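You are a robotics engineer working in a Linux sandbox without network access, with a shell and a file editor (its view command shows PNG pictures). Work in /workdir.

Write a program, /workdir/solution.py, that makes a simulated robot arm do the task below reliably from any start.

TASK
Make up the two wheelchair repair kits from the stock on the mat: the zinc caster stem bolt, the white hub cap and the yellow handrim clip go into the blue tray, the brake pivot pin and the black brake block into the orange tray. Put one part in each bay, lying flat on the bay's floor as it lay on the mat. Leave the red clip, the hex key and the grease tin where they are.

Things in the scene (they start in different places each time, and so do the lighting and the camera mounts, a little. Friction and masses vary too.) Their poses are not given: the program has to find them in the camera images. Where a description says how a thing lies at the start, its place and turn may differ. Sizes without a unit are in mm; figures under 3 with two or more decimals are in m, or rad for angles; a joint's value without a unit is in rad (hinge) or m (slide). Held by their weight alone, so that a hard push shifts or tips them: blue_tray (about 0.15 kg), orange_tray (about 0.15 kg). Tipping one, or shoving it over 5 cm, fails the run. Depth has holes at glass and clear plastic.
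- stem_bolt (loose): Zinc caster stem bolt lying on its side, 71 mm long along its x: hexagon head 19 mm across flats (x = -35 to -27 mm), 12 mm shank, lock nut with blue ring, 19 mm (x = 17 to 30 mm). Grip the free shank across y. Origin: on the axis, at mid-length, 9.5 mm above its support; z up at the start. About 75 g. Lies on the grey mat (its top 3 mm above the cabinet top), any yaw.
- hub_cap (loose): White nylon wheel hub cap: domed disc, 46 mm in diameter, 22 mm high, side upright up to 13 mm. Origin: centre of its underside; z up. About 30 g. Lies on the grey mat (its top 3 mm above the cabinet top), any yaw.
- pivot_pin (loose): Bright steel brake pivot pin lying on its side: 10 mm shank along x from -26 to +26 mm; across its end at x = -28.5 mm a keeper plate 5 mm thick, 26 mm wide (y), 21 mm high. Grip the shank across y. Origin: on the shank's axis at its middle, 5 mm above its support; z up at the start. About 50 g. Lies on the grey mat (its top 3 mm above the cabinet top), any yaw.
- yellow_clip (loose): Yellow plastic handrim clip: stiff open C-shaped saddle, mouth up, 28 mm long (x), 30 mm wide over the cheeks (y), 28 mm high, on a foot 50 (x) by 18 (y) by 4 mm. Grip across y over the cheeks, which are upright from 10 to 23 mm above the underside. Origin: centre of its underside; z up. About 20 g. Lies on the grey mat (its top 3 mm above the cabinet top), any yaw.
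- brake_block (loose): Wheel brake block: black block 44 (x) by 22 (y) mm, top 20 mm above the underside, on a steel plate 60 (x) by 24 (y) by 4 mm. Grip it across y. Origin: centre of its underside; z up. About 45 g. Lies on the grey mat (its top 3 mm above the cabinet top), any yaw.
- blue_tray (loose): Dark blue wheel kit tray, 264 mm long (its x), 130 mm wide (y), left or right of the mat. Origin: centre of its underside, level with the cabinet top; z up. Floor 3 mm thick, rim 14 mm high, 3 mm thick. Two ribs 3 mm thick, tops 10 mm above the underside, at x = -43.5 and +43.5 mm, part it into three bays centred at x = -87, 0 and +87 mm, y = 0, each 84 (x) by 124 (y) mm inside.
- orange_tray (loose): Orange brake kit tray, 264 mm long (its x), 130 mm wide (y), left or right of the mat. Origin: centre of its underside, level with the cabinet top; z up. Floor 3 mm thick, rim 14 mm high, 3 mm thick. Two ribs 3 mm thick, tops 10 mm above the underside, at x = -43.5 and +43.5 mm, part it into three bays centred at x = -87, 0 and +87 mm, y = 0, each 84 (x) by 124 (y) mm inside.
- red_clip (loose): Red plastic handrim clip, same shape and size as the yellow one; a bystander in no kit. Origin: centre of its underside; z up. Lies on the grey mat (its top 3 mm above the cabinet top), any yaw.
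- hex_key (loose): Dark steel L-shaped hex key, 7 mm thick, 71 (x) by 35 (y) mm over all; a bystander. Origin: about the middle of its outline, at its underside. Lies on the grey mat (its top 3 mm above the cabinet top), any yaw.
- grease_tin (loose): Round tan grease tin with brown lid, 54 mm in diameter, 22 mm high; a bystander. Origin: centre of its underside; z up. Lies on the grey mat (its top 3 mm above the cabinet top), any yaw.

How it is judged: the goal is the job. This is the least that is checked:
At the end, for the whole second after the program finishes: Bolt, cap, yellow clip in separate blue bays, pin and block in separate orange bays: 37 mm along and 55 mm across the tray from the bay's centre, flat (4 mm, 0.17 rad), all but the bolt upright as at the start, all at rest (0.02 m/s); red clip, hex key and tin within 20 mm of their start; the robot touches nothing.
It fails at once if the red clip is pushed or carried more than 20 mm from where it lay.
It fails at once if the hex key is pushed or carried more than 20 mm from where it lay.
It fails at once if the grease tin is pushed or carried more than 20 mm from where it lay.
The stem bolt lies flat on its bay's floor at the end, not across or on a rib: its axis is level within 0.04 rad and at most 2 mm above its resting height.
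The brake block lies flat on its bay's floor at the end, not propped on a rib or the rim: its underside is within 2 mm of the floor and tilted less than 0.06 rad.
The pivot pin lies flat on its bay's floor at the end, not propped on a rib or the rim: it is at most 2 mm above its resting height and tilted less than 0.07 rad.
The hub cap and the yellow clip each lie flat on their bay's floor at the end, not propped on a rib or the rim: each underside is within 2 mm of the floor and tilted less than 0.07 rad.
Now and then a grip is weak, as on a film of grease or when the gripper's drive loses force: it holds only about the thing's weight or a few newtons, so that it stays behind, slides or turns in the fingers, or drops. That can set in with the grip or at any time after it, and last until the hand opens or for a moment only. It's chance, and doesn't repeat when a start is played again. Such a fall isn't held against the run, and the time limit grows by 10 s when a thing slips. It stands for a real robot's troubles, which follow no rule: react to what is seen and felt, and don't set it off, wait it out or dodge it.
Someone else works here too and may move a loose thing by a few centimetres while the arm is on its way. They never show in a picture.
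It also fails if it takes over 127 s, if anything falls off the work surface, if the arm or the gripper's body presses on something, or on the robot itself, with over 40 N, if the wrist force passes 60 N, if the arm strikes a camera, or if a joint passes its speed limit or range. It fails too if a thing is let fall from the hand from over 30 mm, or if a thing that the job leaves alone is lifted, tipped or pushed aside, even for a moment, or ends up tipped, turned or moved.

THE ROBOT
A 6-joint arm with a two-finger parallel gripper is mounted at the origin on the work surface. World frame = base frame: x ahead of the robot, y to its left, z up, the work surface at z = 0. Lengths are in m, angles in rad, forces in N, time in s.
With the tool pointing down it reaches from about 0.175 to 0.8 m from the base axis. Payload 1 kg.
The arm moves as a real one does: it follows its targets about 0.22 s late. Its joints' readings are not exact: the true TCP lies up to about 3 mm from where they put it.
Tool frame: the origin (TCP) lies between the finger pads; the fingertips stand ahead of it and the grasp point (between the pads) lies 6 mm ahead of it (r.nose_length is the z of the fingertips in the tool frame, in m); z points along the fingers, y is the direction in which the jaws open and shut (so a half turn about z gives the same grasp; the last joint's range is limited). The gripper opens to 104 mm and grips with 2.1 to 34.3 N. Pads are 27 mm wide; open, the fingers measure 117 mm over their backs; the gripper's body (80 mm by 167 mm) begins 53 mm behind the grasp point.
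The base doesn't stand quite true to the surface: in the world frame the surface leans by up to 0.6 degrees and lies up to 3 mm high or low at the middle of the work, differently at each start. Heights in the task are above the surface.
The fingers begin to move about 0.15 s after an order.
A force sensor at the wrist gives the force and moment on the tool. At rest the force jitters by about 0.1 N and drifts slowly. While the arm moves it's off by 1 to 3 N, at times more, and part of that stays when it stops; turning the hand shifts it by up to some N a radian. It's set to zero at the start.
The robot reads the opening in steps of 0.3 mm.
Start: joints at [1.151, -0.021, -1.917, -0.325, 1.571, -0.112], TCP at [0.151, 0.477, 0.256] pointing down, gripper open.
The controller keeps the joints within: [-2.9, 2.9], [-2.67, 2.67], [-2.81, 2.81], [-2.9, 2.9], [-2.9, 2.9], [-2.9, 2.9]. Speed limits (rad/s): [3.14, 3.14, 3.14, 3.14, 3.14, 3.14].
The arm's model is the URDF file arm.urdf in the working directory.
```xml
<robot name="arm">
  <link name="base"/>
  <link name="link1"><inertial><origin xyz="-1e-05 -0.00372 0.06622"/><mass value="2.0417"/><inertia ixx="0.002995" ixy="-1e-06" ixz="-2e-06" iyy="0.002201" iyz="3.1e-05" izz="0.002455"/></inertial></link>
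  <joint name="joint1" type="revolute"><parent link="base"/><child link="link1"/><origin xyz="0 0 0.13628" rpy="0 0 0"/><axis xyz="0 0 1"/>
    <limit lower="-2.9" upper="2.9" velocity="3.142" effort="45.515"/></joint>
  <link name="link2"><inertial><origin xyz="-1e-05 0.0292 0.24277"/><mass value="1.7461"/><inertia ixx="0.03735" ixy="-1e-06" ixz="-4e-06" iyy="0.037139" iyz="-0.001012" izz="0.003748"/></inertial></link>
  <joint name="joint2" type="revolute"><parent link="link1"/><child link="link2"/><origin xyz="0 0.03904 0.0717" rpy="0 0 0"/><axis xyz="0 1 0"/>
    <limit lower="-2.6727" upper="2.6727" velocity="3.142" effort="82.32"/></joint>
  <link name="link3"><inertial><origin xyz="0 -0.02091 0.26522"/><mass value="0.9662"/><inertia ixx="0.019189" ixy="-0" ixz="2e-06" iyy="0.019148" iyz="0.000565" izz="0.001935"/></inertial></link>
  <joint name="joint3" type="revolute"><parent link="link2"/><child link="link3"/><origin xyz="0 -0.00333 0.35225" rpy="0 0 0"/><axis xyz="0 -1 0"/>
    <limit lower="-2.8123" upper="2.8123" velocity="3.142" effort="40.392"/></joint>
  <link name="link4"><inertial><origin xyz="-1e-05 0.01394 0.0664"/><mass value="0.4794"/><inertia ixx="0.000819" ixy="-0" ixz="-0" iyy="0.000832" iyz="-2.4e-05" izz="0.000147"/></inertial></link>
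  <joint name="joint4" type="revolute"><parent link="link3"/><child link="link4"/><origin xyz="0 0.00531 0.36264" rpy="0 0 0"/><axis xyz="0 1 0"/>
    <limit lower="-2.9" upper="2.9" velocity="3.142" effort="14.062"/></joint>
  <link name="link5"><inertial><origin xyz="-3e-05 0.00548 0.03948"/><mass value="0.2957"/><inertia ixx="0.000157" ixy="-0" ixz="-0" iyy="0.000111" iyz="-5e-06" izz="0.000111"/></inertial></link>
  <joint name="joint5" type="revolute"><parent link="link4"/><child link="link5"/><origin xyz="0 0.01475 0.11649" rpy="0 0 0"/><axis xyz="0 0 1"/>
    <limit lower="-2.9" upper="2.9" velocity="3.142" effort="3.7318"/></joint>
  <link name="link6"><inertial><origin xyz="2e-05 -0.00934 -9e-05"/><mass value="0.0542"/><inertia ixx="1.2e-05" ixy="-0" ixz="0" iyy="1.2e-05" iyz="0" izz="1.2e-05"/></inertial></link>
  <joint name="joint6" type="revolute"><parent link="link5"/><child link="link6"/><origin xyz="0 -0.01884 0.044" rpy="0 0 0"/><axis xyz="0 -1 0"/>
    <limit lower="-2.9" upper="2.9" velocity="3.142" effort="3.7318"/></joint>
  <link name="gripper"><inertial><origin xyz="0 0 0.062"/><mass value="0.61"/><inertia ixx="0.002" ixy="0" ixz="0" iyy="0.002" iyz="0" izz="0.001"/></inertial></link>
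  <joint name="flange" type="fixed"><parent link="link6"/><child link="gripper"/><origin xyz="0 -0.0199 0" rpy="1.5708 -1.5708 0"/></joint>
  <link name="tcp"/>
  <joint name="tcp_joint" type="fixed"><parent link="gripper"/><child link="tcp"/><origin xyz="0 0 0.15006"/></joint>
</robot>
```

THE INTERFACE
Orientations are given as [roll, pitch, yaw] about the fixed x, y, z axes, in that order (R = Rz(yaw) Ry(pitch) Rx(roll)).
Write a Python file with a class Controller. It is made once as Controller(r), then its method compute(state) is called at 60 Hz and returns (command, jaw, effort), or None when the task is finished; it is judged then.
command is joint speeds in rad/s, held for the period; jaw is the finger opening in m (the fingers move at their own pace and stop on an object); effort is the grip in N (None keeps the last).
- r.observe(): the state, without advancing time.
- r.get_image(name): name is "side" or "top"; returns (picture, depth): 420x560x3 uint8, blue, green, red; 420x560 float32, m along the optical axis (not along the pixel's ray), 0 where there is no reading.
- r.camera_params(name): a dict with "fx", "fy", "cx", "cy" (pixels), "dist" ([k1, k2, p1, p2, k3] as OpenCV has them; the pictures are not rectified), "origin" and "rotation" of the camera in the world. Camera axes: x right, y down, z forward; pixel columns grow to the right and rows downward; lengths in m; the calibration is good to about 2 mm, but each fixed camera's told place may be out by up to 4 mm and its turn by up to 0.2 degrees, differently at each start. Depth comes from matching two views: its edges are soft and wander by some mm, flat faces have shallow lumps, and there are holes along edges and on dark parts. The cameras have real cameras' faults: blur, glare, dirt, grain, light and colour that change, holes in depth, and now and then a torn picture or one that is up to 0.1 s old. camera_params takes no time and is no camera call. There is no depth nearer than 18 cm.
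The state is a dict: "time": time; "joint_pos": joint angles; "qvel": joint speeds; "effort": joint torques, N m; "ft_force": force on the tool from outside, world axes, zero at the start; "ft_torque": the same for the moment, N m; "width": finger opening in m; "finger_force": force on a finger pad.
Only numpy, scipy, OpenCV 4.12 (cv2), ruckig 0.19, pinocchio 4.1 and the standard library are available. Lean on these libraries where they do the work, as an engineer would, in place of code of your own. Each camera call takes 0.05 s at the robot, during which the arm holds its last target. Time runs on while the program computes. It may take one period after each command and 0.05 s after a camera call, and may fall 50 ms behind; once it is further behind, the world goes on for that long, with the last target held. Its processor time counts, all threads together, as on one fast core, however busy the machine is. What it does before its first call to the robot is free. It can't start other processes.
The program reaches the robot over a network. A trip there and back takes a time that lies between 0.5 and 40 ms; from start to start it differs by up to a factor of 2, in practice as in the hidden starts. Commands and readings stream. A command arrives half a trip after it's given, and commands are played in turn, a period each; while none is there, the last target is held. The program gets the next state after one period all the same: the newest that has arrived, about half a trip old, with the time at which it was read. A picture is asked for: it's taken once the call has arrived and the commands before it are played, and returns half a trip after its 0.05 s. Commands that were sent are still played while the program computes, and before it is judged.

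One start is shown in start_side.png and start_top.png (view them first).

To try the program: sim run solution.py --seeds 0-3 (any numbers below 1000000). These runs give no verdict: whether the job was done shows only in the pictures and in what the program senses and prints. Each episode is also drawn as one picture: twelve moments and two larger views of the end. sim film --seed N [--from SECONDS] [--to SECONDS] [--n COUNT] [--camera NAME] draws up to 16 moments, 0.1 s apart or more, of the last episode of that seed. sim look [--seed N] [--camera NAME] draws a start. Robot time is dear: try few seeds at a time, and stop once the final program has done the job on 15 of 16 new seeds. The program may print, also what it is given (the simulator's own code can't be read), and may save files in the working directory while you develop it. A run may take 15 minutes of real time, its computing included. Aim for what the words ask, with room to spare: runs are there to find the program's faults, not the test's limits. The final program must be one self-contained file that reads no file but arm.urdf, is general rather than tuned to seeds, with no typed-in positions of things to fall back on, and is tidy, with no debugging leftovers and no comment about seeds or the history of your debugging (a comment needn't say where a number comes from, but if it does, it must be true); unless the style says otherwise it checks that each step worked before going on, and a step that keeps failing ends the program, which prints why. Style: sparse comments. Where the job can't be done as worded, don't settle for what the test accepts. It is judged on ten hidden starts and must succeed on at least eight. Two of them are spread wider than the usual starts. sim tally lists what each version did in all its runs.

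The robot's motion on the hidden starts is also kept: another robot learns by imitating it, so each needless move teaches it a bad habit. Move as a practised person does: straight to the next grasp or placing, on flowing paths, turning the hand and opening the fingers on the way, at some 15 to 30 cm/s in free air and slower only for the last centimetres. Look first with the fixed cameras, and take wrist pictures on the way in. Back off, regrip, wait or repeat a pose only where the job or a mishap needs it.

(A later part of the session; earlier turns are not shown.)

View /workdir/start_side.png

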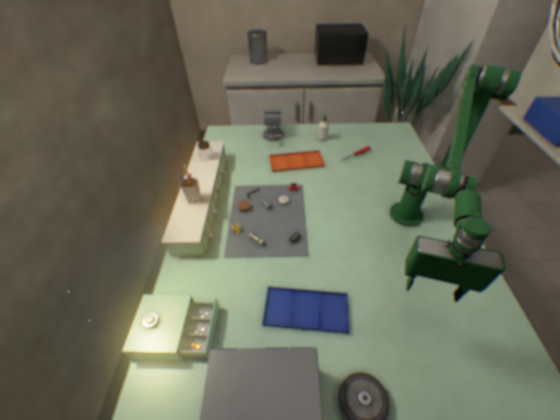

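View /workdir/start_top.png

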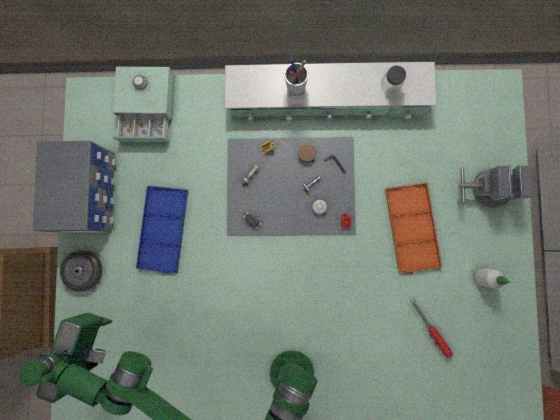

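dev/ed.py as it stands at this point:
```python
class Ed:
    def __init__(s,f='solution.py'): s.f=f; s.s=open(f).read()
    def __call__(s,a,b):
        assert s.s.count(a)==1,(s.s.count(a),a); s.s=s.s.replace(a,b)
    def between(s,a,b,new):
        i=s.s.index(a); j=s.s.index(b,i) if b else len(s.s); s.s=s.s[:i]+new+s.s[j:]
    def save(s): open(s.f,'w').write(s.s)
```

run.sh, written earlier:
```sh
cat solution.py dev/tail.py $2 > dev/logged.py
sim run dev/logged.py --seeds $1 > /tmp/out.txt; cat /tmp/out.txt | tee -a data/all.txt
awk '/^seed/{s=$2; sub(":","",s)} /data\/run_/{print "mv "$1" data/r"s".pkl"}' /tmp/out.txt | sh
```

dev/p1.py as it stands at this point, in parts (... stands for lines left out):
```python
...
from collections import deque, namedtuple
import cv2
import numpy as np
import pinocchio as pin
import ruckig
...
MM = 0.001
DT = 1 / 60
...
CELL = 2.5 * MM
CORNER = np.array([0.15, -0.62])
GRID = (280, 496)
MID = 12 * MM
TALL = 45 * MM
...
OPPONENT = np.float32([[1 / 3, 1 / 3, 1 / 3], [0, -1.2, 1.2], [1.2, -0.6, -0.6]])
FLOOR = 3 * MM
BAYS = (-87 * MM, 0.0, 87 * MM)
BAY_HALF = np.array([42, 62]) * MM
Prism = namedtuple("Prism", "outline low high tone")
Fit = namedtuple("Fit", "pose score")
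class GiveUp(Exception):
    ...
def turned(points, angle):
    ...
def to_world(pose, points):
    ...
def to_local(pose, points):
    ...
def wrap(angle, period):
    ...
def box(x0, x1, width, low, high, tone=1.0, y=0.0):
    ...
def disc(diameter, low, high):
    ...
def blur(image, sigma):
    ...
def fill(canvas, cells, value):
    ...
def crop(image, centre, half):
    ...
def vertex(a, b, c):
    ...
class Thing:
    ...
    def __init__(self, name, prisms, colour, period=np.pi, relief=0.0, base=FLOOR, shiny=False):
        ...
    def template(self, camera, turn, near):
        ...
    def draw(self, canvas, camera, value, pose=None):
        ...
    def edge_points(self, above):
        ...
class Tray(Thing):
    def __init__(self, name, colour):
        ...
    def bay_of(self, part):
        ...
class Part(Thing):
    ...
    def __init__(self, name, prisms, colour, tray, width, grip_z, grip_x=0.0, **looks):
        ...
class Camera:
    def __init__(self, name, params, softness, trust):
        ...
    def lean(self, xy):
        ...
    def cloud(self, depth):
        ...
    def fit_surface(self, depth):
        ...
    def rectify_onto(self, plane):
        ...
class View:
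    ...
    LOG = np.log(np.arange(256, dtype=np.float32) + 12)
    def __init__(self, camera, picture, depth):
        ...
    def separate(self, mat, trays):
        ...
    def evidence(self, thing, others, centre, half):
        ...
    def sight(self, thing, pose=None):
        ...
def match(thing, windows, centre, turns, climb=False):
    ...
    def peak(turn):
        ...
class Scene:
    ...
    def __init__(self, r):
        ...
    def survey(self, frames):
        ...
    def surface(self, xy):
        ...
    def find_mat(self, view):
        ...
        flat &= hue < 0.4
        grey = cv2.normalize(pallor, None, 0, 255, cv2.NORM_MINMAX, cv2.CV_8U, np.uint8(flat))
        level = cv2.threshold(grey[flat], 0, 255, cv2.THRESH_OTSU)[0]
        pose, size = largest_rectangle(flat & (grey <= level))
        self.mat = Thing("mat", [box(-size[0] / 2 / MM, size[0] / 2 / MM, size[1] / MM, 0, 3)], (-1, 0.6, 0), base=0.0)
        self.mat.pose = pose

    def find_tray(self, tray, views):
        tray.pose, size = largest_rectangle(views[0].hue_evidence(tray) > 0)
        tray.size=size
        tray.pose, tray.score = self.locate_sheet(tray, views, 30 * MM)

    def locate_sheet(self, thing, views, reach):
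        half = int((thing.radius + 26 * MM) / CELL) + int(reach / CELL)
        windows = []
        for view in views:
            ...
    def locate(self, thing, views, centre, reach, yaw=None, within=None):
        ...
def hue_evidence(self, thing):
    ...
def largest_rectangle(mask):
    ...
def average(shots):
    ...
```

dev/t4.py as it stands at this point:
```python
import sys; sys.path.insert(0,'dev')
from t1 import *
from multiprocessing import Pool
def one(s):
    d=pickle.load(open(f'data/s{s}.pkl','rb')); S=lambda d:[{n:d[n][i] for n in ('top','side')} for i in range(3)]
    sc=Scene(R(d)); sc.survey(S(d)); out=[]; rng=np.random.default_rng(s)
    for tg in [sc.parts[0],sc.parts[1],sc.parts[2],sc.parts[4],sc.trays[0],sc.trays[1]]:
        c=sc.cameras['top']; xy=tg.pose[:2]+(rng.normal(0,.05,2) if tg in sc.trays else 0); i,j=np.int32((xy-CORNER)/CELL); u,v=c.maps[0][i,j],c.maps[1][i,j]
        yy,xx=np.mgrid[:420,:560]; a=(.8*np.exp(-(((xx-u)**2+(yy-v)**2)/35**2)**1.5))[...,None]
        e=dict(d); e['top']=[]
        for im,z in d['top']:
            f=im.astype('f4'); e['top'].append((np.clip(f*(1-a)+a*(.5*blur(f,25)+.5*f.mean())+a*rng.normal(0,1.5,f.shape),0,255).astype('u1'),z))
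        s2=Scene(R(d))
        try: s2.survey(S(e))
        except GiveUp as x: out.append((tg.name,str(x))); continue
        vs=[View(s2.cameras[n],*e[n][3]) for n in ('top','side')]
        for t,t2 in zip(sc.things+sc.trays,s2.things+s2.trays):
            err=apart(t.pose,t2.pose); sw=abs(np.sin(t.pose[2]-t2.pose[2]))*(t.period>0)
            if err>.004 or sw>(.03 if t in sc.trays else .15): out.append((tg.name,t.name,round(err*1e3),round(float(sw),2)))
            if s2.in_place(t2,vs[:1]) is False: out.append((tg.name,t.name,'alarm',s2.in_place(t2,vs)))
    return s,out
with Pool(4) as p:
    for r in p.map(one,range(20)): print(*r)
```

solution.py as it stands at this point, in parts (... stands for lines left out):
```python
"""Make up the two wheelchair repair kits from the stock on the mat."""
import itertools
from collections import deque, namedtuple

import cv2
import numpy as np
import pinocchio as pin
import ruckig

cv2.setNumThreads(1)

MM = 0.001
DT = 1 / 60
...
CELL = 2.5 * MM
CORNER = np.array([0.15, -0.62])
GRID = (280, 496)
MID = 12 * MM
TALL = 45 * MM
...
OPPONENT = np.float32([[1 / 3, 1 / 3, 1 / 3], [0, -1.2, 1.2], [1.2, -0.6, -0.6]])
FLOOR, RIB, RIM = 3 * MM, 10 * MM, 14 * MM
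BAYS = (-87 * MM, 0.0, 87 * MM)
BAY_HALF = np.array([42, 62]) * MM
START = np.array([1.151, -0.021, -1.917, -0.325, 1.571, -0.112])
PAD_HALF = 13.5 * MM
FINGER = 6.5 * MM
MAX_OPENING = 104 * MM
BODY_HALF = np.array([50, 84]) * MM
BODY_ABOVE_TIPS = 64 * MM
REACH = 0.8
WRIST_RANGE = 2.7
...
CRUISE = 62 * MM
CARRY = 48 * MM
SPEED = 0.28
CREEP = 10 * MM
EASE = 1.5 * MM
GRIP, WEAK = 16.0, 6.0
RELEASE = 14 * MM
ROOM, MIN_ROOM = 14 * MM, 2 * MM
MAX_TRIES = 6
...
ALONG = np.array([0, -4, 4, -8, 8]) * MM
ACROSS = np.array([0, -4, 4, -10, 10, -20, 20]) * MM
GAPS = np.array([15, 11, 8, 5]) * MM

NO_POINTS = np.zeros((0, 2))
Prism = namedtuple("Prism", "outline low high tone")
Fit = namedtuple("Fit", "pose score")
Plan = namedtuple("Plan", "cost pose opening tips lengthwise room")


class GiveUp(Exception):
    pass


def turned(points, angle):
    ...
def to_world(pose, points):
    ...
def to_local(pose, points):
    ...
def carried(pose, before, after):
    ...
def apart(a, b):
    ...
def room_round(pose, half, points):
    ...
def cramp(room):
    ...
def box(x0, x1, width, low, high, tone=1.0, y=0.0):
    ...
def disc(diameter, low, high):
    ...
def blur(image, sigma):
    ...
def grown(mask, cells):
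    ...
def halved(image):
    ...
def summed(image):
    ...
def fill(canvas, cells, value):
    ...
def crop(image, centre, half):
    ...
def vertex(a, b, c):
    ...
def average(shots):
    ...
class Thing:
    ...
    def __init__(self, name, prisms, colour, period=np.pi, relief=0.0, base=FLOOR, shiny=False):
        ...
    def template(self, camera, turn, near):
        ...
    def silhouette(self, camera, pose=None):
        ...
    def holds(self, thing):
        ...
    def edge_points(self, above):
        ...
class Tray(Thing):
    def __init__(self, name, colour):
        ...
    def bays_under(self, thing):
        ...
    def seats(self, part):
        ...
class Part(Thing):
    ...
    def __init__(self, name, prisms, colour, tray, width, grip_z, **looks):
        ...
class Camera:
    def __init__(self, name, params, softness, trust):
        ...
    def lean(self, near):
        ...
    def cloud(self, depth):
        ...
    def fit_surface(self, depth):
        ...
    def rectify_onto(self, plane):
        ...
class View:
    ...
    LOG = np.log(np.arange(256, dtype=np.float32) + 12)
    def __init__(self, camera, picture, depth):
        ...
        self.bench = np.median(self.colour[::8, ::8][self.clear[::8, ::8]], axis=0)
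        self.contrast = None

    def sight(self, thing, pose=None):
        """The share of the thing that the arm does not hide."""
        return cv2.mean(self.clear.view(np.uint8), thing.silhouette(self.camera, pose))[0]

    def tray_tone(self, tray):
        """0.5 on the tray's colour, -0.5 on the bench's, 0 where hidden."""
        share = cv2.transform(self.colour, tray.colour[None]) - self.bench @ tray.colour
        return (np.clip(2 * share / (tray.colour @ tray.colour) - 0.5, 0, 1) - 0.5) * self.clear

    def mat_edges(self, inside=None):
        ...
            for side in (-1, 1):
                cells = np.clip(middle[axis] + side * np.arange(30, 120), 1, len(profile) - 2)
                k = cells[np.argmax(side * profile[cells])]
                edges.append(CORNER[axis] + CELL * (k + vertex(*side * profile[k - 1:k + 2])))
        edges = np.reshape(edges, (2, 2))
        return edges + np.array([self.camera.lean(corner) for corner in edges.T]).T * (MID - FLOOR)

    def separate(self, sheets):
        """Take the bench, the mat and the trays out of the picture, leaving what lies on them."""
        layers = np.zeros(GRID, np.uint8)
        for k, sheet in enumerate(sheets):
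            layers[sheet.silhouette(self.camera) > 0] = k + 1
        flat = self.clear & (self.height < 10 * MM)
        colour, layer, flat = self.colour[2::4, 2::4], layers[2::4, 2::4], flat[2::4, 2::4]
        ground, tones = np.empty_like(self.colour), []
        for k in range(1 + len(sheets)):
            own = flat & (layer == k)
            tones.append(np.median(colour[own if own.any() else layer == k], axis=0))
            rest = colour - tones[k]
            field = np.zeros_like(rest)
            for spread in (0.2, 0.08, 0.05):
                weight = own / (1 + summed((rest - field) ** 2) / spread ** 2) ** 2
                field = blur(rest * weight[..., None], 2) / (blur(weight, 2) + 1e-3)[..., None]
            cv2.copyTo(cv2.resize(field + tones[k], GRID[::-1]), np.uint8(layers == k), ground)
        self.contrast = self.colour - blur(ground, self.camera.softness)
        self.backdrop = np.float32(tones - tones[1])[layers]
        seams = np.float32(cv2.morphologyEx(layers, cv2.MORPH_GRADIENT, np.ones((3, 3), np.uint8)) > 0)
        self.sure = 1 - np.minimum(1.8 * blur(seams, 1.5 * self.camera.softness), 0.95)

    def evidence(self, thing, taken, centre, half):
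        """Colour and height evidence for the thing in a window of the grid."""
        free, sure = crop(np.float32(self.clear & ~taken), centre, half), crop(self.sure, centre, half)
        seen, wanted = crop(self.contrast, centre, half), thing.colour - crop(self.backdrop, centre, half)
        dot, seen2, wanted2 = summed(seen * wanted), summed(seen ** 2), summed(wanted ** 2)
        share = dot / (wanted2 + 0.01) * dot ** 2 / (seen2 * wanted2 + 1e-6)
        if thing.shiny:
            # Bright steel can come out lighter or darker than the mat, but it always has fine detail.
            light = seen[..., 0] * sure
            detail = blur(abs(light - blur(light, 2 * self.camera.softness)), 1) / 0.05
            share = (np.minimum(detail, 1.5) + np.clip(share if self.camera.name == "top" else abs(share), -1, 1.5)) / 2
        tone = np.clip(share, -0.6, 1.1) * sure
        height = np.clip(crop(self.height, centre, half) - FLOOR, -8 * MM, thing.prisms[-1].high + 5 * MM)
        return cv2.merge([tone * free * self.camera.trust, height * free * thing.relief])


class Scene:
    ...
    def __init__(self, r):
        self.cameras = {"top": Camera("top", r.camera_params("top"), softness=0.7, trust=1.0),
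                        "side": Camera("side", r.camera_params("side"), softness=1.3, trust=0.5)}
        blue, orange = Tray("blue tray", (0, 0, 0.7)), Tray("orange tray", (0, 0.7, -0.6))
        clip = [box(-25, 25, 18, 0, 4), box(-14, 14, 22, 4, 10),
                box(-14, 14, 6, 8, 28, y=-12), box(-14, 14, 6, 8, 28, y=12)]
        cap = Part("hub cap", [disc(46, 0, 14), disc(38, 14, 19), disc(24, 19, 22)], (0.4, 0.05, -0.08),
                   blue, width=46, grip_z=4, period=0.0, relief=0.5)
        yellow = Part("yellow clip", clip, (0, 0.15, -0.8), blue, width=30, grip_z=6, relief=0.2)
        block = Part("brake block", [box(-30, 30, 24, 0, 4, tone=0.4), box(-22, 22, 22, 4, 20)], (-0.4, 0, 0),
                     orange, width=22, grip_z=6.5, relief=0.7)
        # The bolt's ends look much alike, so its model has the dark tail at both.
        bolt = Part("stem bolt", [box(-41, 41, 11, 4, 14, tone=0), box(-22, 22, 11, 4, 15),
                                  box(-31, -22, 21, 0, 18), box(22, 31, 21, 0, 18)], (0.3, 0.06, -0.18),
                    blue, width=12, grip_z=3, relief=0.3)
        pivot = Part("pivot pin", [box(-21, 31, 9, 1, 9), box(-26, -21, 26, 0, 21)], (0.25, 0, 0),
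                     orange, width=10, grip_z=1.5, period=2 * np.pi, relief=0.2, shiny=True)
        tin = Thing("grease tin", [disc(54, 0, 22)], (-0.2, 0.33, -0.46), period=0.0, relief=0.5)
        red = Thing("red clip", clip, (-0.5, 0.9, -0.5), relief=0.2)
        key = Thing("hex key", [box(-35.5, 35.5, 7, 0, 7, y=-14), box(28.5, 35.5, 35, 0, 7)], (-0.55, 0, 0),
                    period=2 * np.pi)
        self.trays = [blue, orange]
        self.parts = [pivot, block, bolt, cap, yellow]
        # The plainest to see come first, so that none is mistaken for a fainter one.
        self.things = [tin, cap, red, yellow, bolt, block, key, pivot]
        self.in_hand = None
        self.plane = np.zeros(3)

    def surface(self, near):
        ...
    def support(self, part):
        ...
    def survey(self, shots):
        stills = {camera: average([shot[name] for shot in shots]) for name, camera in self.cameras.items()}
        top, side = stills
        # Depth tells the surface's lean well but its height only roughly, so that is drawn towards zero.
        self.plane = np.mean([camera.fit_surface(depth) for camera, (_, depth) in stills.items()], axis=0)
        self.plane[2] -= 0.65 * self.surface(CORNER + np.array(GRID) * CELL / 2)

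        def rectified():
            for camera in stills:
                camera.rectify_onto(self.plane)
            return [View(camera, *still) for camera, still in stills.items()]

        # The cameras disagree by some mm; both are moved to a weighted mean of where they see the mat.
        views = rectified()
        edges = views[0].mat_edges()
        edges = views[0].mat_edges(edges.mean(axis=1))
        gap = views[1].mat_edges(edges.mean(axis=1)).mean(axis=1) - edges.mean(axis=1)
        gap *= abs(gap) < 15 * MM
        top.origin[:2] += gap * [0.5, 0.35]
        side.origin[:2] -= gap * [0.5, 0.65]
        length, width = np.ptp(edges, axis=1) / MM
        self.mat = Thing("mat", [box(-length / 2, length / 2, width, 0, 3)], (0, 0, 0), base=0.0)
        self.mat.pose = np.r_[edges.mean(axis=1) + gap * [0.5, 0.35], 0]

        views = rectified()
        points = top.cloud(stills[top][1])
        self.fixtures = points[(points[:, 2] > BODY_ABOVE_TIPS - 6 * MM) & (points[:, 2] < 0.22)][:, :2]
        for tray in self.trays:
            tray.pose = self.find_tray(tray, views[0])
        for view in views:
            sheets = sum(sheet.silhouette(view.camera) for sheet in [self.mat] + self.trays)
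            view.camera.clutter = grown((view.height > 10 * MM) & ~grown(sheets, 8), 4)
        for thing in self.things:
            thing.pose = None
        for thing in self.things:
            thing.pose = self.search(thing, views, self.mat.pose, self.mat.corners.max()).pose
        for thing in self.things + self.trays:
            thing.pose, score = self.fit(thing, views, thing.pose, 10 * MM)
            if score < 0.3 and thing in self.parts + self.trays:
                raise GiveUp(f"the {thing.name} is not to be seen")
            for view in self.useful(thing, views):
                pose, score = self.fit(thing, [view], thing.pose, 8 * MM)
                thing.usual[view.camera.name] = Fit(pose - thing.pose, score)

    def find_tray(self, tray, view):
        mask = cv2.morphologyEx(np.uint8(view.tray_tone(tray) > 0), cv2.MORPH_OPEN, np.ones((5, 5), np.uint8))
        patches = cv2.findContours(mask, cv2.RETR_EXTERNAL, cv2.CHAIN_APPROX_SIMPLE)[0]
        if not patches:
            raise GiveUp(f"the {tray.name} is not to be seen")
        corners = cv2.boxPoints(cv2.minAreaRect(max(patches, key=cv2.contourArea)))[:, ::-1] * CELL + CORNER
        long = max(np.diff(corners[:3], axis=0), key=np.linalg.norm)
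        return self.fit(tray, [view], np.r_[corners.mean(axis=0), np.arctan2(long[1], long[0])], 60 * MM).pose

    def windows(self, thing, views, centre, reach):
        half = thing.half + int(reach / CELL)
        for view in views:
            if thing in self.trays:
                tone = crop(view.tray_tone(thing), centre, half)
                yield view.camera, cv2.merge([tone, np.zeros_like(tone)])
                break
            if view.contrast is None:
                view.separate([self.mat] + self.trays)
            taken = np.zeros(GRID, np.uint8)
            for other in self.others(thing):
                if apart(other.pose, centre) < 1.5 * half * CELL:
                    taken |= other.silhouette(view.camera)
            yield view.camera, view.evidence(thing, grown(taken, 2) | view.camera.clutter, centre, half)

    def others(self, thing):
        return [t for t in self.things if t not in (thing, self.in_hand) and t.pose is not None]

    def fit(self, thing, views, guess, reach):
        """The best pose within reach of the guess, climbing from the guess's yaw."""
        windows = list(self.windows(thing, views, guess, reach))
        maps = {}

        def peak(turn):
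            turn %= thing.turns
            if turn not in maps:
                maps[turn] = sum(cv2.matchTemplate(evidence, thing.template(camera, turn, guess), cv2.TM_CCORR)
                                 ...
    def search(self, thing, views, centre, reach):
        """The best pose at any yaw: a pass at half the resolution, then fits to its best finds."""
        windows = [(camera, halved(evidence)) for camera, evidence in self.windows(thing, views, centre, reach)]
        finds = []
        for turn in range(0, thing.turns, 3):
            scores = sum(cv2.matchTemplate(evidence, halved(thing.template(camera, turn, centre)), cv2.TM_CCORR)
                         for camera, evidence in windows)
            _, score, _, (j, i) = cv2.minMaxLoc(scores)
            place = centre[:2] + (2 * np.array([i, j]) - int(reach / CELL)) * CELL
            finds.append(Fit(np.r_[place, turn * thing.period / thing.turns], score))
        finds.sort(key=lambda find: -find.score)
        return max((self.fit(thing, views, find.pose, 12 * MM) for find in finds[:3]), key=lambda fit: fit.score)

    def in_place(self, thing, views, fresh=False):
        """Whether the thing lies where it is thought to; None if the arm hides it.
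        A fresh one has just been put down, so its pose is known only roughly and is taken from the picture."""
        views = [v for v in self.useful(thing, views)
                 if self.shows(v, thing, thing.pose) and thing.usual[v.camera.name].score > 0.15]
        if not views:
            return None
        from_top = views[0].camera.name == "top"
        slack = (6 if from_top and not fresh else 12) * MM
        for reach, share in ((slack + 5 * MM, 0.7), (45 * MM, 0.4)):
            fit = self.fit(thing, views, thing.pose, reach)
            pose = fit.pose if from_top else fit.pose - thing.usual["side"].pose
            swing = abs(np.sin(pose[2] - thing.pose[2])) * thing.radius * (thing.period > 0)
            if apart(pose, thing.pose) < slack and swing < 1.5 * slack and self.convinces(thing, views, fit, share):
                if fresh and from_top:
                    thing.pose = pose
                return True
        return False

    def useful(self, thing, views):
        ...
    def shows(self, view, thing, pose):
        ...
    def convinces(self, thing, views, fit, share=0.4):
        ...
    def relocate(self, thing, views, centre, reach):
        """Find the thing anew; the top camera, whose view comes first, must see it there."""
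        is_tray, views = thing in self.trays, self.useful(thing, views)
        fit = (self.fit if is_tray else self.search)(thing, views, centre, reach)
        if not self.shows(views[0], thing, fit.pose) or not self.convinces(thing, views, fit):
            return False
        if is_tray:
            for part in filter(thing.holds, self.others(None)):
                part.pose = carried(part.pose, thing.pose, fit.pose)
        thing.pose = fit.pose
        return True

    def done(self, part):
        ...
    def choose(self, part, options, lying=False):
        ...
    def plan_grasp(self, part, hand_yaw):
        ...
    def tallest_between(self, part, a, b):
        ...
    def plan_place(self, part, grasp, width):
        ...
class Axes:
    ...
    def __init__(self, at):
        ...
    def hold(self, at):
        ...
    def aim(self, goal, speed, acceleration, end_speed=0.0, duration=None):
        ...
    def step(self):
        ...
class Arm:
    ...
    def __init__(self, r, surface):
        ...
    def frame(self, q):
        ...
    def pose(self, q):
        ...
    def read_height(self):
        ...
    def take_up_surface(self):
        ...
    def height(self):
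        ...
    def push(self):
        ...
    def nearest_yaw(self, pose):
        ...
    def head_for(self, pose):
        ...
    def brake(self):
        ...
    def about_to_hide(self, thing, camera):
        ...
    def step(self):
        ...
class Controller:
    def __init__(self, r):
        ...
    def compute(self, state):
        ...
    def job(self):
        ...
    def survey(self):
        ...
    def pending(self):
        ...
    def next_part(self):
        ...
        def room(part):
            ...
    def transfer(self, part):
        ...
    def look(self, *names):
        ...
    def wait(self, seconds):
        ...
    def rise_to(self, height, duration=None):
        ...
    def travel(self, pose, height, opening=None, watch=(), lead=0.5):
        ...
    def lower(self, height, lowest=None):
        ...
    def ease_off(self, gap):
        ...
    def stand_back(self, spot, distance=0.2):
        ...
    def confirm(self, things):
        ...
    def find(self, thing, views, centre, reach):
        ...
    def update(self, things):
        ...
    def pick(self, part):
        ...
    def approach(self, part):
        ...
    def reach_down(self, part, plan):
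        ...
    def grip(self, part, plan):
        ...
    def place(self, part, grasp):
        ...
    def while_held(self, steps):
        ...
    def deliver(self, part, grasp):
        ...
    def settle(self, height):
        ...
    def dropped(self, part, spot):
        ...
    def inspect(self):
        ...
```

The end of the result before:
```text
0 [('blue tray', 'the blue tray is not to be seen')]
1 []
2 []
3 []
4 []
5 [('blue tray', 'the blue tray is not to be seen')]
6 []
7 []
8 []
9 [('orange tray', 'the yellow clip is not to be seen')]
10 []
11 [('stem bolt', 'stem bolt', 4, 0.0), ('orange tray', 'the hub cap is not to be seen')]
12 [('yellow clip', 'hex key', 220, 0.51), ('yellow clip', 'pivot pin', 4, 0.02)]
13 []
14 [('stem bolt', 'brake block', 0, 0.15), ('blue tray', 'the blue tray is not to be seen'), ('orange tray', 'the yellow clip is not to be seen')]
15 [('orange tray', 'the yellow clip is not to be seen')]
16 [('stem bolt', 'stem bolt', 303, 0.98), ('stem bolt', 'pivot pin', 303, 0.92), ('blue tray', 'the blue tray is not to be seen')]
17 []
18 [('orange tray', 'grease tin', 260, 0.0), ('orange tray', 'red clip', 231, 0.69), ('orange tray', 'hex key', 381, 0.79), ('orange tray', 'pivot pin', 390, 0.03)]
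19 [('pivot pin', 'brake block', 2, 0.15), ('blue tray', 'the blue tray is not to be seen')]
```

```bash
cd /workdir; python3 - <<'E'
import sys; sys.path.insert(0,'dev')
from ed import Ed
rep=Ed()
rep.between("    def tray_tone(self","    def separate",'''    def tray_share(self, tray):
        """1 on the tray's colour, 0 on the bench's."""
        share = cv2.transform(self.colour, tray.colour[None]) - self.bench @ tray.colour
        return np.clip(share / (tray.colour @ tray.colour), 0, 1)

    def tray_evidence(self, tray, centre, half):
        """The steps in the tray's colour, evened out so that those behind dirt on the lens count too."""
        share, clear = crop(self.tray_share(tray), centre, half), crop(np.float32(self.clear), centre, half)
        steps = (share - blur(share * clear, 3) / (blur(clear, 3) + 1e-3)) * clear
        steps *= 0.7 / (blur(abs(steps), 3) + 0.1)
        return cv2.merge([steps, np.zeros_like(steps)])

    def pallor(self, trays):
        """High on the bench's pale green, low on the dull grey mat; and where it is neither tray nor raised."""
        light, red, _ = cv2.split(blur(self.colour - self.bench, 1))
        covered = grown(sum(tray.silhouette(self.camera) for tray in trays), 3) | grown(self.height > 15 * MM, 1)
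        return light - 3 * red, self.clear & ~covered

''')
rep.between("        # The cameras disagree","    def find_tray",'''        # The cameras disagree by some mm; both are moved to a weighted mean of where they see the mat.
        views = rectified()
        for tray in self.trays:
            tray.pose = self.find_tray(tray, views)
        edges = self.find_mat(views)
        gap = (edges[1] - edges[0]).mean(axis=1)
        shift = gap * [0.5, 0.35]
        top.origin[:2] += shift
        side.origin[:2] += shift - gap
        length, width = np.ptp(edges[0], axis=1) / MM
        self.mat = Thing("mat", [box(-length / 2, length / 2, width, 0, 3)], (0, 0, 0), base=0.0)
        self.mat.pose = np.r_[edges[0].mean(axis=1) + shift, 0]
        for tray in self.trays:
            tray.pose[:2] += shift

        views = rectified()
        points = top.cloud(stills[top][1])
        self.fixtures = points[(points[:, 2] > BODY_ABOVE_TIPS - 6 * MM) & (points[:, 2] < 0.22)][:, :2]
        for view in views:
            sheets = sum(sheet.silhouette(view.camera) for sheet in [self.mat] + self.trays)
            view.camera.clutter = grown((view.height > 10 * MM) & ~grown(sheets, 8), 4)
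        self.find_things(views)
        for thing in self.things + self.trays:
            thing.pose, score = self.fit(thing, views, thing.pose, 10 * MM)
            if score < 0.3 and thing in self.parts + self.trays:
                raise GiveUp(f"the {thing.name} is not to be seen")
            for view in self.useful(thing, views):
                pose, score = self.fit(thing, [view], thing.pose, 8 * MM)
                thing.usual[view.camera.name] = Fit(pose - thing.pose, score)

    def find_mat(self, views):
        """The mat's edges [[x0, x1], [y0, y1]] as each camera has them; it lies square on the bench."""
        pallors = [view.pallor(self.trays) for view in views]
        middle = cv2.minMaxLoc(cv2.blur(sum(pallor * plain for pallor, plain in pallors), (110, 110)))[2][::-1]
        edges = np.zeros((len(views), 2, 2))
        for axis, end in itertools.product((0, 1), (0, 1)):
            outward, across = 2 * end - 1, slice(max(middle[1 - axis] - 45, 0), middle[1 - axis] + 45)
            steps = [outward * np.median(np.moveaxis(np.gradient(pallor, axis=axis) * plain, axis, 0)[:, across], axis=1)
                     for pallor, plain in pallors]
            cells = np.clip(middle[axis] + outward * np.arange(30, 120), 7, GRID[axis] - 8)
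            rough = cells[np.convolve(sum(steps), np.hanning(7), "same")[cells].argmax()]
            for n, profile in enumerate(steps):
                k = rough - 5 + profile[rough - 5:rough + 6].argmax()
                edges[n, axis, end] = CORNER[axis] + CELL * (k + vertex(*profile[k - 1:k + 2]))
        for view, seen in zip(views, edges):
            seen += np.transpose([view.camera.lean(corner) for corner in seen.T]) * (MID - FLOOR)
        return edges

    def find_things(self, views):
        for thing in self.things:
            thing.pose = None
        scores = {}
        for thing in self.things:
            thing.pose, scores[thing] = self.search(thing, views, self.mat.pose, self.mat.corners.max())
        # Dirt on a lens can make either of the two steel parts pass for the other.
        a, b = self.lookalikes
        poses, a.pose, b.pose = (a.pose, b.pose), None, None
        swapped = [self.search(a, views, poses[1], 15 * MM), self.search(b, views, poses[0], 15 * MM)]
        if sum(fit.score for fit in swapped) > scores[a] + scores[b]:
            poses = [fit.pose for fit in swapped]
        a.pose, b.pose = poses

''')
rep('''    def find_tray(self, tray, view):
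        mask = cv2.morphologyEx(np.uint8(view.tray_tone(tray) > 0), cv2.MORPH_OPEN, np.ones((5, 5), np.uint8))
''','''    def find_tray(self, tray, views):
        mask = np.any([(view.tray_share(tray) > 0.5) & view.clear for view in views], axis=0)
        mask = cv2.morphologyEx(np.uint8(mask), cv2.MORPH_OPEN, np.ones((9, 9), np.uint8))
''')
rep("return self.fit(tray, [view], np.r_[corners.mean(axis=0), np.arctan2(long[1], long[0])], 60 * MM).pose","return self.fit(tray, views, np.r_[corners.mean(axis=0), np.arctan2(long[1], long[0])], 50 * MM).pose")
rep('''                tone = crop(view.tray_tone(thing), centre, half)
                yield view.camera, cv2.merge([tone, np.zeros_like(tone)])
''','''                yield view.camera, view.tray_evidence(thing, centre, half)
''')
rep("        self.in_hand = None\n        self.plane","        self.lookalikes = bolt, pivot\n        self.in_hand = None\n        self.plane")
rep("tone = np.clip(share, -0.6, 1.1) * sure","tone = np.tanh(1.6 * np.maximum(share, -0.4)) * sure")
rep.save()
t=Ed('dev/t4.py')
t("for tg in [sc.parts[0],sc.parts[1],sc.parts[2],sc.parts[4],sc.trays[0],sc.trays[1]]:","for cn,tg in [('top',t) for t in [sc.parts[0],sc.parts[1],sc.parts[2],sc.parts[3],sc.trays[0],sc.trays[1]]]+[('side',sc.parts[0]),('side',sc.trays[1])]:")
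t("c=sc.cameras['top']","c=sc.cameras[cn]"); t("e['top']=[]","e[cn]=[]"); t("in d['top']:","in d[cn]:"); t("e['top'].append","e[cn].append")
t.s=t.s.replace("(tg.name,","(cn,tg.name,")
t.save()
E
OPENBLAS_NUM_THREADS=1 python3 dev/t4.py;  OPENBLAS_NUM_THREADS=1 python3 dev/t1.py 0 20 | sed 's/grease.*stem/stem/'
```

View /workdir/pics/b.png

```text
0 []
1 []
2 []
3 []
4 []
5 []
6 []
7 []
8 []
9 [('top', 'brake block', 'blue tray', 5, 0.0), ('top', 'brake block', 'orange tray', 5, 0.0)]
10 []
11 [('top', 'stem bolt', 'stem bolt', 4, 0.0)]
12 []
13 []
14 [('top', 'brake block', 'brake block', 1, 0.16)]
15 []
16 []
17 []
18 [('top', 'pivot pin', 'brake block', 'alarm', True), ('top', 'hub cap', 'brake block', 'alarm', True), ('top', 'blue tray', 'brake block', 'alarm', True), ('top', 'orange tray', 'brake block', 'alarm', True), ('side', 'orange tray', 'brake block', 'alarm', True)]
19 []
0 0.04 0.69 [573.75   2.06   0.  ] [310.45 400.24] not in place: []
    stem 1.08/0.68 brake 0.89/0.88 hex 0.79/0.32 pivot 0.76/0.28 blue 0.79/0.00 orange 0.97/0.00 false pin 0.30 room [15, 15, 15, 15, 15]
1 0.05 0.67 [571.49   6.16   0.  ] [309.29 398.67] not in place: []
    stem 1.16/0.53 brake 1.02/0.90 hex 0.77/0.33 pivot 0.51/0.33 blue 0.98/0.00 orange 0.82/0.00 false pin 0.29 room [15, 15, 15, 15, 15]
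2 0.04 0.60 [579.09   2.39   0.  ] [310.27 400.18] not in place: []
    stem 0.92/0.56 brake 1.13/0.80 hex 0.78/0.28 pivot 0.74/0.32 blue 0.96/0.00 orange 0.99/0.00 false pin 0.29 room [15, 15, 15, 15, 15]
3 0.04 0.59 [572.79  -0.83   0.  ] [309.62 398.91] not in place: []
    stem 1.01/0.54 brake 1.13/0.84 hex 0.80/0.40 pivot 0.74/0.35 blue 0.96/0.00 orange 0.96/0.00 false pin 0.45 room [15, 11, 15, 15, 15]
4 0.04 0.62 [572.09   0.49   0.  ] [309.55 399.54] not in place: []
    stem 0.94/0.48 brake 1.10/0.93 hex 0.81/0.36 pivot 0.46/0.35 blue 0.95/0.00 orange 0.98/0.00 false pin 0.31 room [15, 15, 15, 15, 13]
5 0.04 0.56 [572.65   0.89   0.  ] [308.56 398.22] not in place: []
    stem 1.16/0.57 brake 1.25/0.94 hex 0.85/0.37 pivot 0.38/0.43 blue 0.85/0.00 orange 0.81/0.00 false pin 0.34 room [15, 15, 15, 15, 15]
6 0.04 0.58 [572.92  -0.24   0.  ] [310.33 400.44] not in place: []
    stem 1.07/0.46 brake 1.10/0.91 hex 0.82/0.39 pivot 0.62/0.44 blue 1.02/0.00 orange 0.95/0.00 false pin 0.35 room [13, 15, 15, 13, 14]
7 0.04 0.57 [572.98  -0.52   0.  ] [309.92 399.32] not in place: []
    stem 1.03/0.60 brake 1.16/0.84 hex 0.74/0.31 pivot 0.56/0.29 blue 0.97/0.00 orange 0.90/0.00 false pin 0.37 room [15, 15, 15, 15, 15]
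8 0.04 0.59 [572.73  -1.96   0.  ] [310.01 400.05] not in place: []
    stem 1.09/0.32 brake 0.94/0.90 hex 0.84/0.26 pivot 0.74/0.34 blue 1.02/0.00 orange 0.95/0.00 false pin 0.34 room [15, 15, 15, 15, 15]
9 0.04 0.70 [576.36   3.43   0.  ] [307.98 398.3 ] not in place: []
    stem 0.99/0.52 brake 1.03/0.95 hex 0.71/0.37 pivot 0.62/0.35 blue 0.93/0.00 orange 0.82/0.00 false pin 0.28 room [15, 15, 15, 15, 14]
10 0.04 0.57 [573.02   0.81   0.  ] [310.22 399.92] not in place: []
    stem 1.09/0.52 brake 1.02/0.95 hex 0.70/0.33 pivot 0.77/0.44 blue 0.95/0.00 orange 0.99/0.00 false pin 0.36 room [15, 12, 15, 15, 15]
11 0.04 0.60 [572.46   1.66   0.  ] [307.02 396.24] not in place: []
    stem 0.87/0.54 brake 0.98/0.95 hex 0.75/0.22 pivot 0.62/0.36 blue 0.73/0.00 orange 0.75/0.00 false pin 0.40 room [15, 15, 15, 15, 15]
12 0.04 0.60 [573.86   3.14   0.  ] [309.58 398.6 ] not in place: []
    stem 0.98/0.25 brake 1.17/0.89 hex 0.79/0.30 pivot 0.75/0.31 blue 0.84/0.00 orange 0.91/0.00 false pin 0.44 room [15, 15, 15, 15, 15]
13 0.04 0.61 [573.12   1.66   0.  ] [310.78 400.33] not in place: []
    stem 0.90/0.52 brake 1.24/1.05 hex 0.82/0.33 pivot 0.69/0.41 blue 0.91/0.00 orange 0.66/0.00 false pin 0.27 room [11, 15, 15, 15, 15]
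14 0.04 0.60 [572.01   3.59   0.  ] [309.98 400.04] not in place: []
    stem 1.03/0.40 brake 0.97/0.97 hex 0.81/0.35 pivot 0.71/0.31 blue 0.84/0.00 orange 0.88/0.00 false pin 0.41 room [15, 15, 15, 15, 15]
15 0.04 0.56 [570.43   4.08   0.  ] [309.5  399.28] not in place: []
    stem 0.87/0.28 brake 1.27/0.86 hex 0.80/0.34 pivot 0.75/0.32 blue 0.96/0.00 orange 0.87/0.00 false pin 0.37 room [15, 15, 15, 15, 15]
16 0.04 0.57 [574.13  -3.21   0.  ] [310.   399.99] not in place: []
    stem 0.90/0.25 brake 1.10/0.90 hex 0.74/0.34 pivot 0.74/0.37 blue 0.84/0.00 orange 0.97/0.00 false pin 0.41 room [15, 15, 15, 15, 15]
17 0.04 0.58 [571.3    2.69   0.  ] [309.4  398.87] not in place: []
    stem 1.01/0.57 brake 1.16/0.99 hex 0.84/0.33 pivot 0.64/0.36 blue 0.90/0.00 orange 0.85/0.00 false pin 0.29 room [15, 15, 11, 15, 15]
18 0.04 0.56 [572.91   3.36   0.  ] [308.61 398.48] not in place: [('brake block', 'top')]
    stem 1.02/0.51 brake 0.93/0.92 hex 0.86/0.28 pivot 0.56/0.34 blue 0.95/0.00 orange 0.90/0.00 false pin 0.29 room [15, 15, 15, 15, 15]
19 0.03 0.55 [576.47   3.22   0.  ] [309.45 398.63] not in place: []
    stem 1.04/0.38 brake 1.06/0.80 hex 0.74/0.36 pivot 0.62/0.32 blue 0.81/0.00 orange 0.96/0.00 false pin 0.41 room [15, 15, 15, 15, 15]
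```

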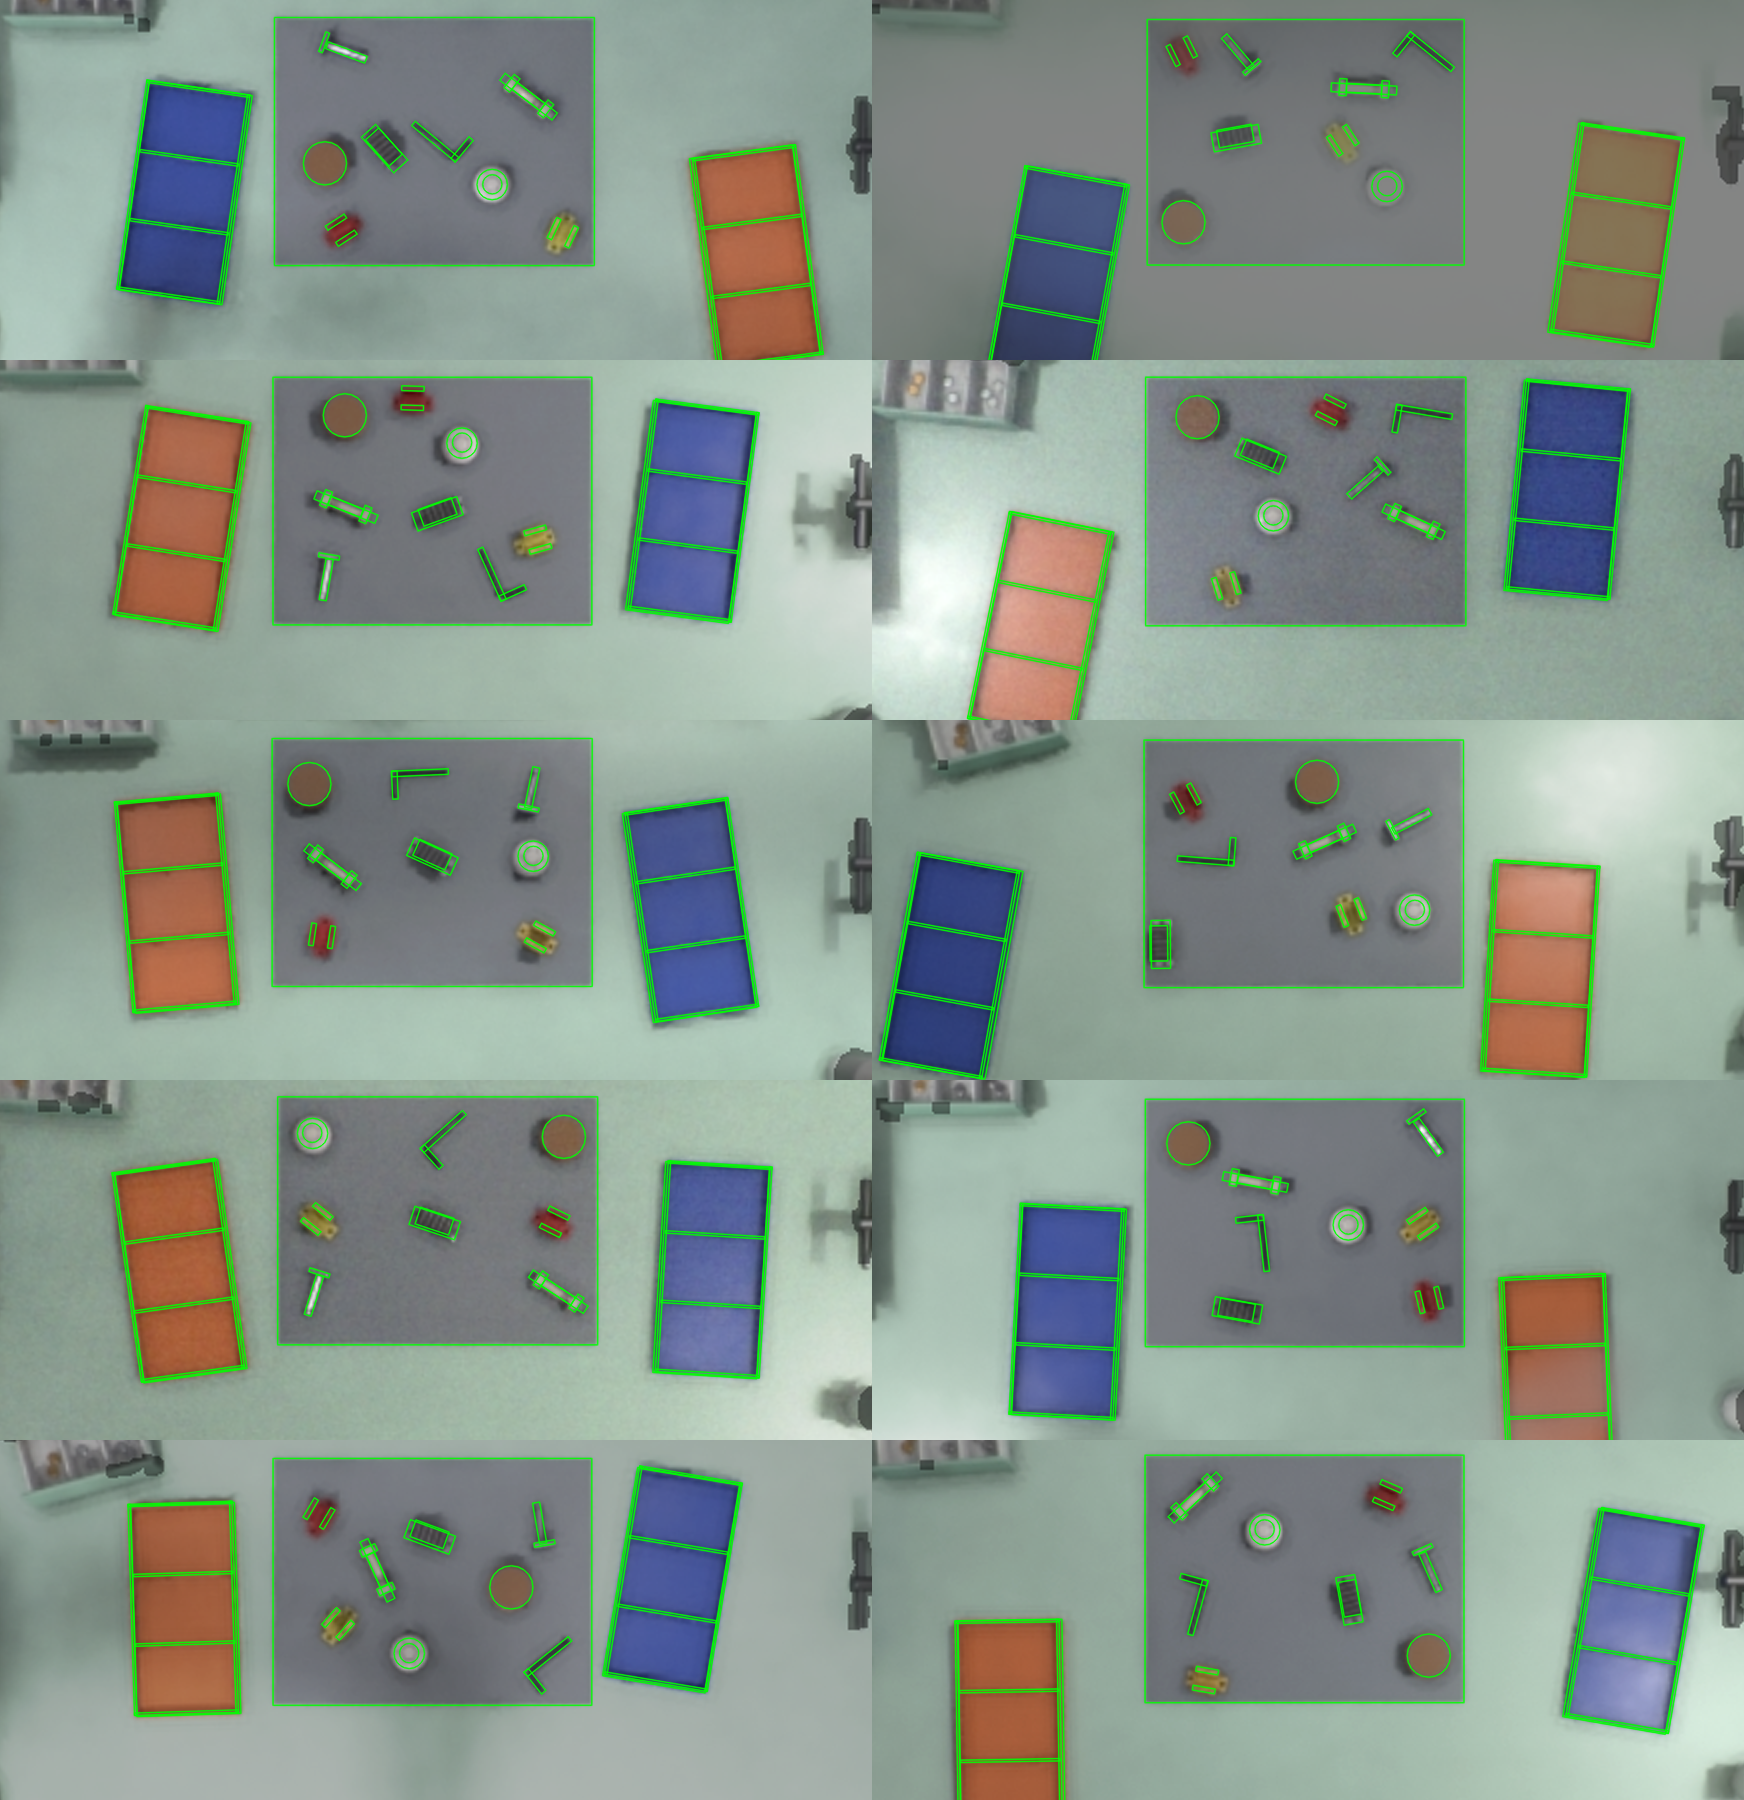

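```bash
cd /workdir; python3 - <<'E'
import sys; sys.path.insert(0,'dev')
from ed import Ed
rep=Ed()
rep("slack = (6 if from_top and not fresh else 12) * MM","slack = (7 if from_top and not fresh else 12) * MM\n        bias = thing.usual[views[0].camera.name].pose * (len(views) == 1 and not fresh)")
rep('''pose = fit.pose if from_top else fit.pose - thing.usual["side"].pose''',"pose = fit.pose - bias")
rep("cv2.MORPH_OPEN, np.ones((9, 9), np.uint8))","cv2.MORPH_OPEN, np.ones((23, 23), np.uint8))")
rep('''        fit = (self.fit if is_tray else self.search)(thing, views, centre, reach)
''','''        if is_tray:
            fit = max((self.fit(thing, views, centre + [0, 0, turn], reach) for turn in (-0.2, 0, 0.2)), key=SCORE)
        else:
            fit = self.search(thing, views, centre, reach)
''')
rep('''        finds.sort(key=lambda find: -find.score)
        return max((self.fit(thing, views, find.pose, 12 * MM) for find in finds[:3]), key=lambda fit: fit.score)
''','''        return max((self.fit(thing, views, find.pose, 12 * MM) for find in sorted(finds, key=SCORE)[-3:]), key=SCORE)
''')
rep('Plan = namedtuple','SCORE = attrgetter("score")\nPlan = namedtuple')
rep("from collections import deque, namedtuple\n","from collections import deque, namedtuple\nfrom operator import attrgetter\n")
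rep.save()
E
OPENBLAS_NUM_THREADS=1 python3 dev/t4.py | grep -v '\[\]'; sh dev/run.sh 17-18 dev/drop.py | grep -v "relocate.*True"
```

```text
9 [('top', 'brake block', 'blue tray', 5, 0.0), ('top', 'brake block', 'orange tray', 5, 0.0)]
11 [('top', 'stem bolt', 'stem bolt', 4, 0.0)]
14 [('top', 'brake block', 'brake block', 1, 0.16), ('top', 'stem bolt', 'brake block', 'alarm', True), ('top', 'hub cap', 'brake block', 'alarm', True)]
seed 17: ran (41.68 s, 1.3 s of it while the program computed)
  peaks (forces smoothed over 0.04 s; joint_speed as a share of its limit): {'wrist_N': 5.5, 'joint_speed': 0.46}
  printed:
    5.42 lower 9.0 -> 4.2
    6.35 pick pivot pin (15, 5, False) w 9.6 f 16.0 [ 0.681 -0.149  0.618]
    7.50 INJECT pivot pin [ 0.494 -0.284  1.454]
    8.42 The pivot pin slipped from the fingers.
    8.42 relocate pivot pin [('top', 1.0), ('side', 1.0)] False [ 0.681 -0.149  3.76 ]
    12.18 pick brake block (15, 10, False) w 21.9 f 15.9 [0.461 0.087 1.394]
    13.72 INJECT brake block [ 0.384 -0.257  1.582]
    14.63 The brake block slipped from the fingers.
    17.98 pick stem bolt (11, 6, False) w 11.5 f 15.9 [0.62  0.064 1.386]
    19.18 INJECT stem bolt [0.55  0.282 1.509]
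    20.11 The stem bolt slipped from the fingers.
    20.11 relocate stem bolt [('top', 1.0), ('side', 0.04)] False [0.62  0.064 1.386]
    23.69 pick hub cap (15, 7, False) w 44.9 f 16.0 [ 0.566 -0.051  1.517]
    25.28 INJECT hub cap [0.466 0.278 2.744]
    26.22 The hub cap slipped from the fingers.
    26.22 relocate hub cap [('top', 1.0), ('side', 1.0)] False [ 0.566 -0.051  1.517]
    30.20 pick yellow clip (15, 9, False) w 29.9 f 16.0 [ 0.567 -0.142  2.177]
    31.93 INJECT yellow clip [0.403 0.233 1.622]
    32.90 The yellow clip slipped from the fingers.
    35.23 lower 11.2 -> None
    35.83 pick yellow clip (13, 6, False) w 29.9 f 16.0 [0.397 0.203 1.275]
    37.89 lower 13.2 -> 7.1
    39.59 Both kits are made up.
       pivot pin [99. 19.] 0.26   brake block [-5. 26.] 0.82   stem bolt [-105.    3.] -0.08   hub cap [-8.  3.] -1.0   yellow clip [88. -8.] -0.02
    offs [('yellow clip', [-1.0, 4.0])]
    data/run_1799224182997_2215.pkl
seed 18: ran (50.11 s, 1.26 s of it while the program computed)
  peaks (forces smoothed over 0.04 s; joint_speed as a share of its limit): {'wrist_N': 6.07, 'joint_speed': 0.46}; upsets: ['stem_bolt was moved 35 mm at 2.8 s']
  printed:
    4.89 lower 9.0 -> 6.3
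    5.81 pick pivot pin (15, 5, False) w 9.6 f 16.0 [ 0.64  -0.132  0.173]
    7.49 INJECT pivot pin [0.627 0.263 1.43 ]
    8.41 The pivot pin slipped from the fingers.
    11.22 pick brake block (15, 10, False) w 22.2 f 15.7 [0.629 0.007 1.218]
    12.54 INJECT brake block [0.55  0.272 1.55 ]
    13.46 The brake block slipped from the fingers.
    16.35 lower 16.8 -> None
    17.02 pick brake block (14, 10, True) w 54.5 f 16.3 [ 0.547  0.264 -0.08 ]
    18.95 lower 15.8 -> 9.1
    19.08 in_place stem bolt [('top', 1.0)] False [0.585 0.072 0.422]
    21.24 in_place orange tray [('top', 1.0)] False [0.538 0.314 0.031]
    21.75 pick stem bolt (15, 6, False) w 11.5 f 15.9 [0.616 0.089 0.445]
    23.45 INJECT stem bolt [ 0.577 -0.281  1.362]
    24.37 The stem bolt slipped from the fingers.
    24.37 relocate stem bolt [('top', 1.0), ('side', 1.0)] False [0.616 0.089 0.445]
    28.00 pick hub cap (15, 7, False) w 44.9 f 16.0 [0.481 0.032 1.404]
    29.31 INJECT hub cap [ 0.487 -0.24  -0.166]
    30.23 The hub cap slipped from the fingers.
    30.23 relocate hub cap [('top', 1.0), ('side', 1.0)] False [0.481 0.032 1.404]
    34.02 pick yellow clip (15, 9, False) w 30.1 f 15.9 [ 0.517  0.119 -0.727]
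    35.81 INJECT yellow clip [ 0.646 -0.268 -1.635]
    36.74 The yellow clip slipped from the fingers.
    36.74 relocate yellow clip [('top', 1.0), ('side', 1.0)] False [ 0.517  0.119 -0.727]
    39.67 in_place pivot pin [('top', 1.0), ('side', 1.0)] False [0.621 0.333 1.454]
    43.32 lower 11.8 -> None
    43.90 pick pivot pin (11, 5, False) w 9.6 f 16.0 [ 0.623  0.39  -1.697]
    45.83 lower 10.8 -> 4.7
    47.94 Both kits are made up.
       pivot pin [87.  0.] -0.0   brake block [  5. -28.] 0.01   stem bolt [-15. -13.] -0.09   hub cap [101. -30.] -0.99   yellow clip [-70. -29.] 0.16
    offs [('brake block', [6.0, -20.0]), ('pivot pin', [-0.0, 0.0])]
    data/run_1799224195088_2683.pkl
seed 17 drawn, picture: /workdir/pics/film_42_17.png
seed 18 drawn, picture: /workdir/pics/film_42_18.png
2 run
UPSET 18 stem_bolt 35 2.8 xy dist 0.174 z 0.150 3d 0.224 target ['pivot pin']
```

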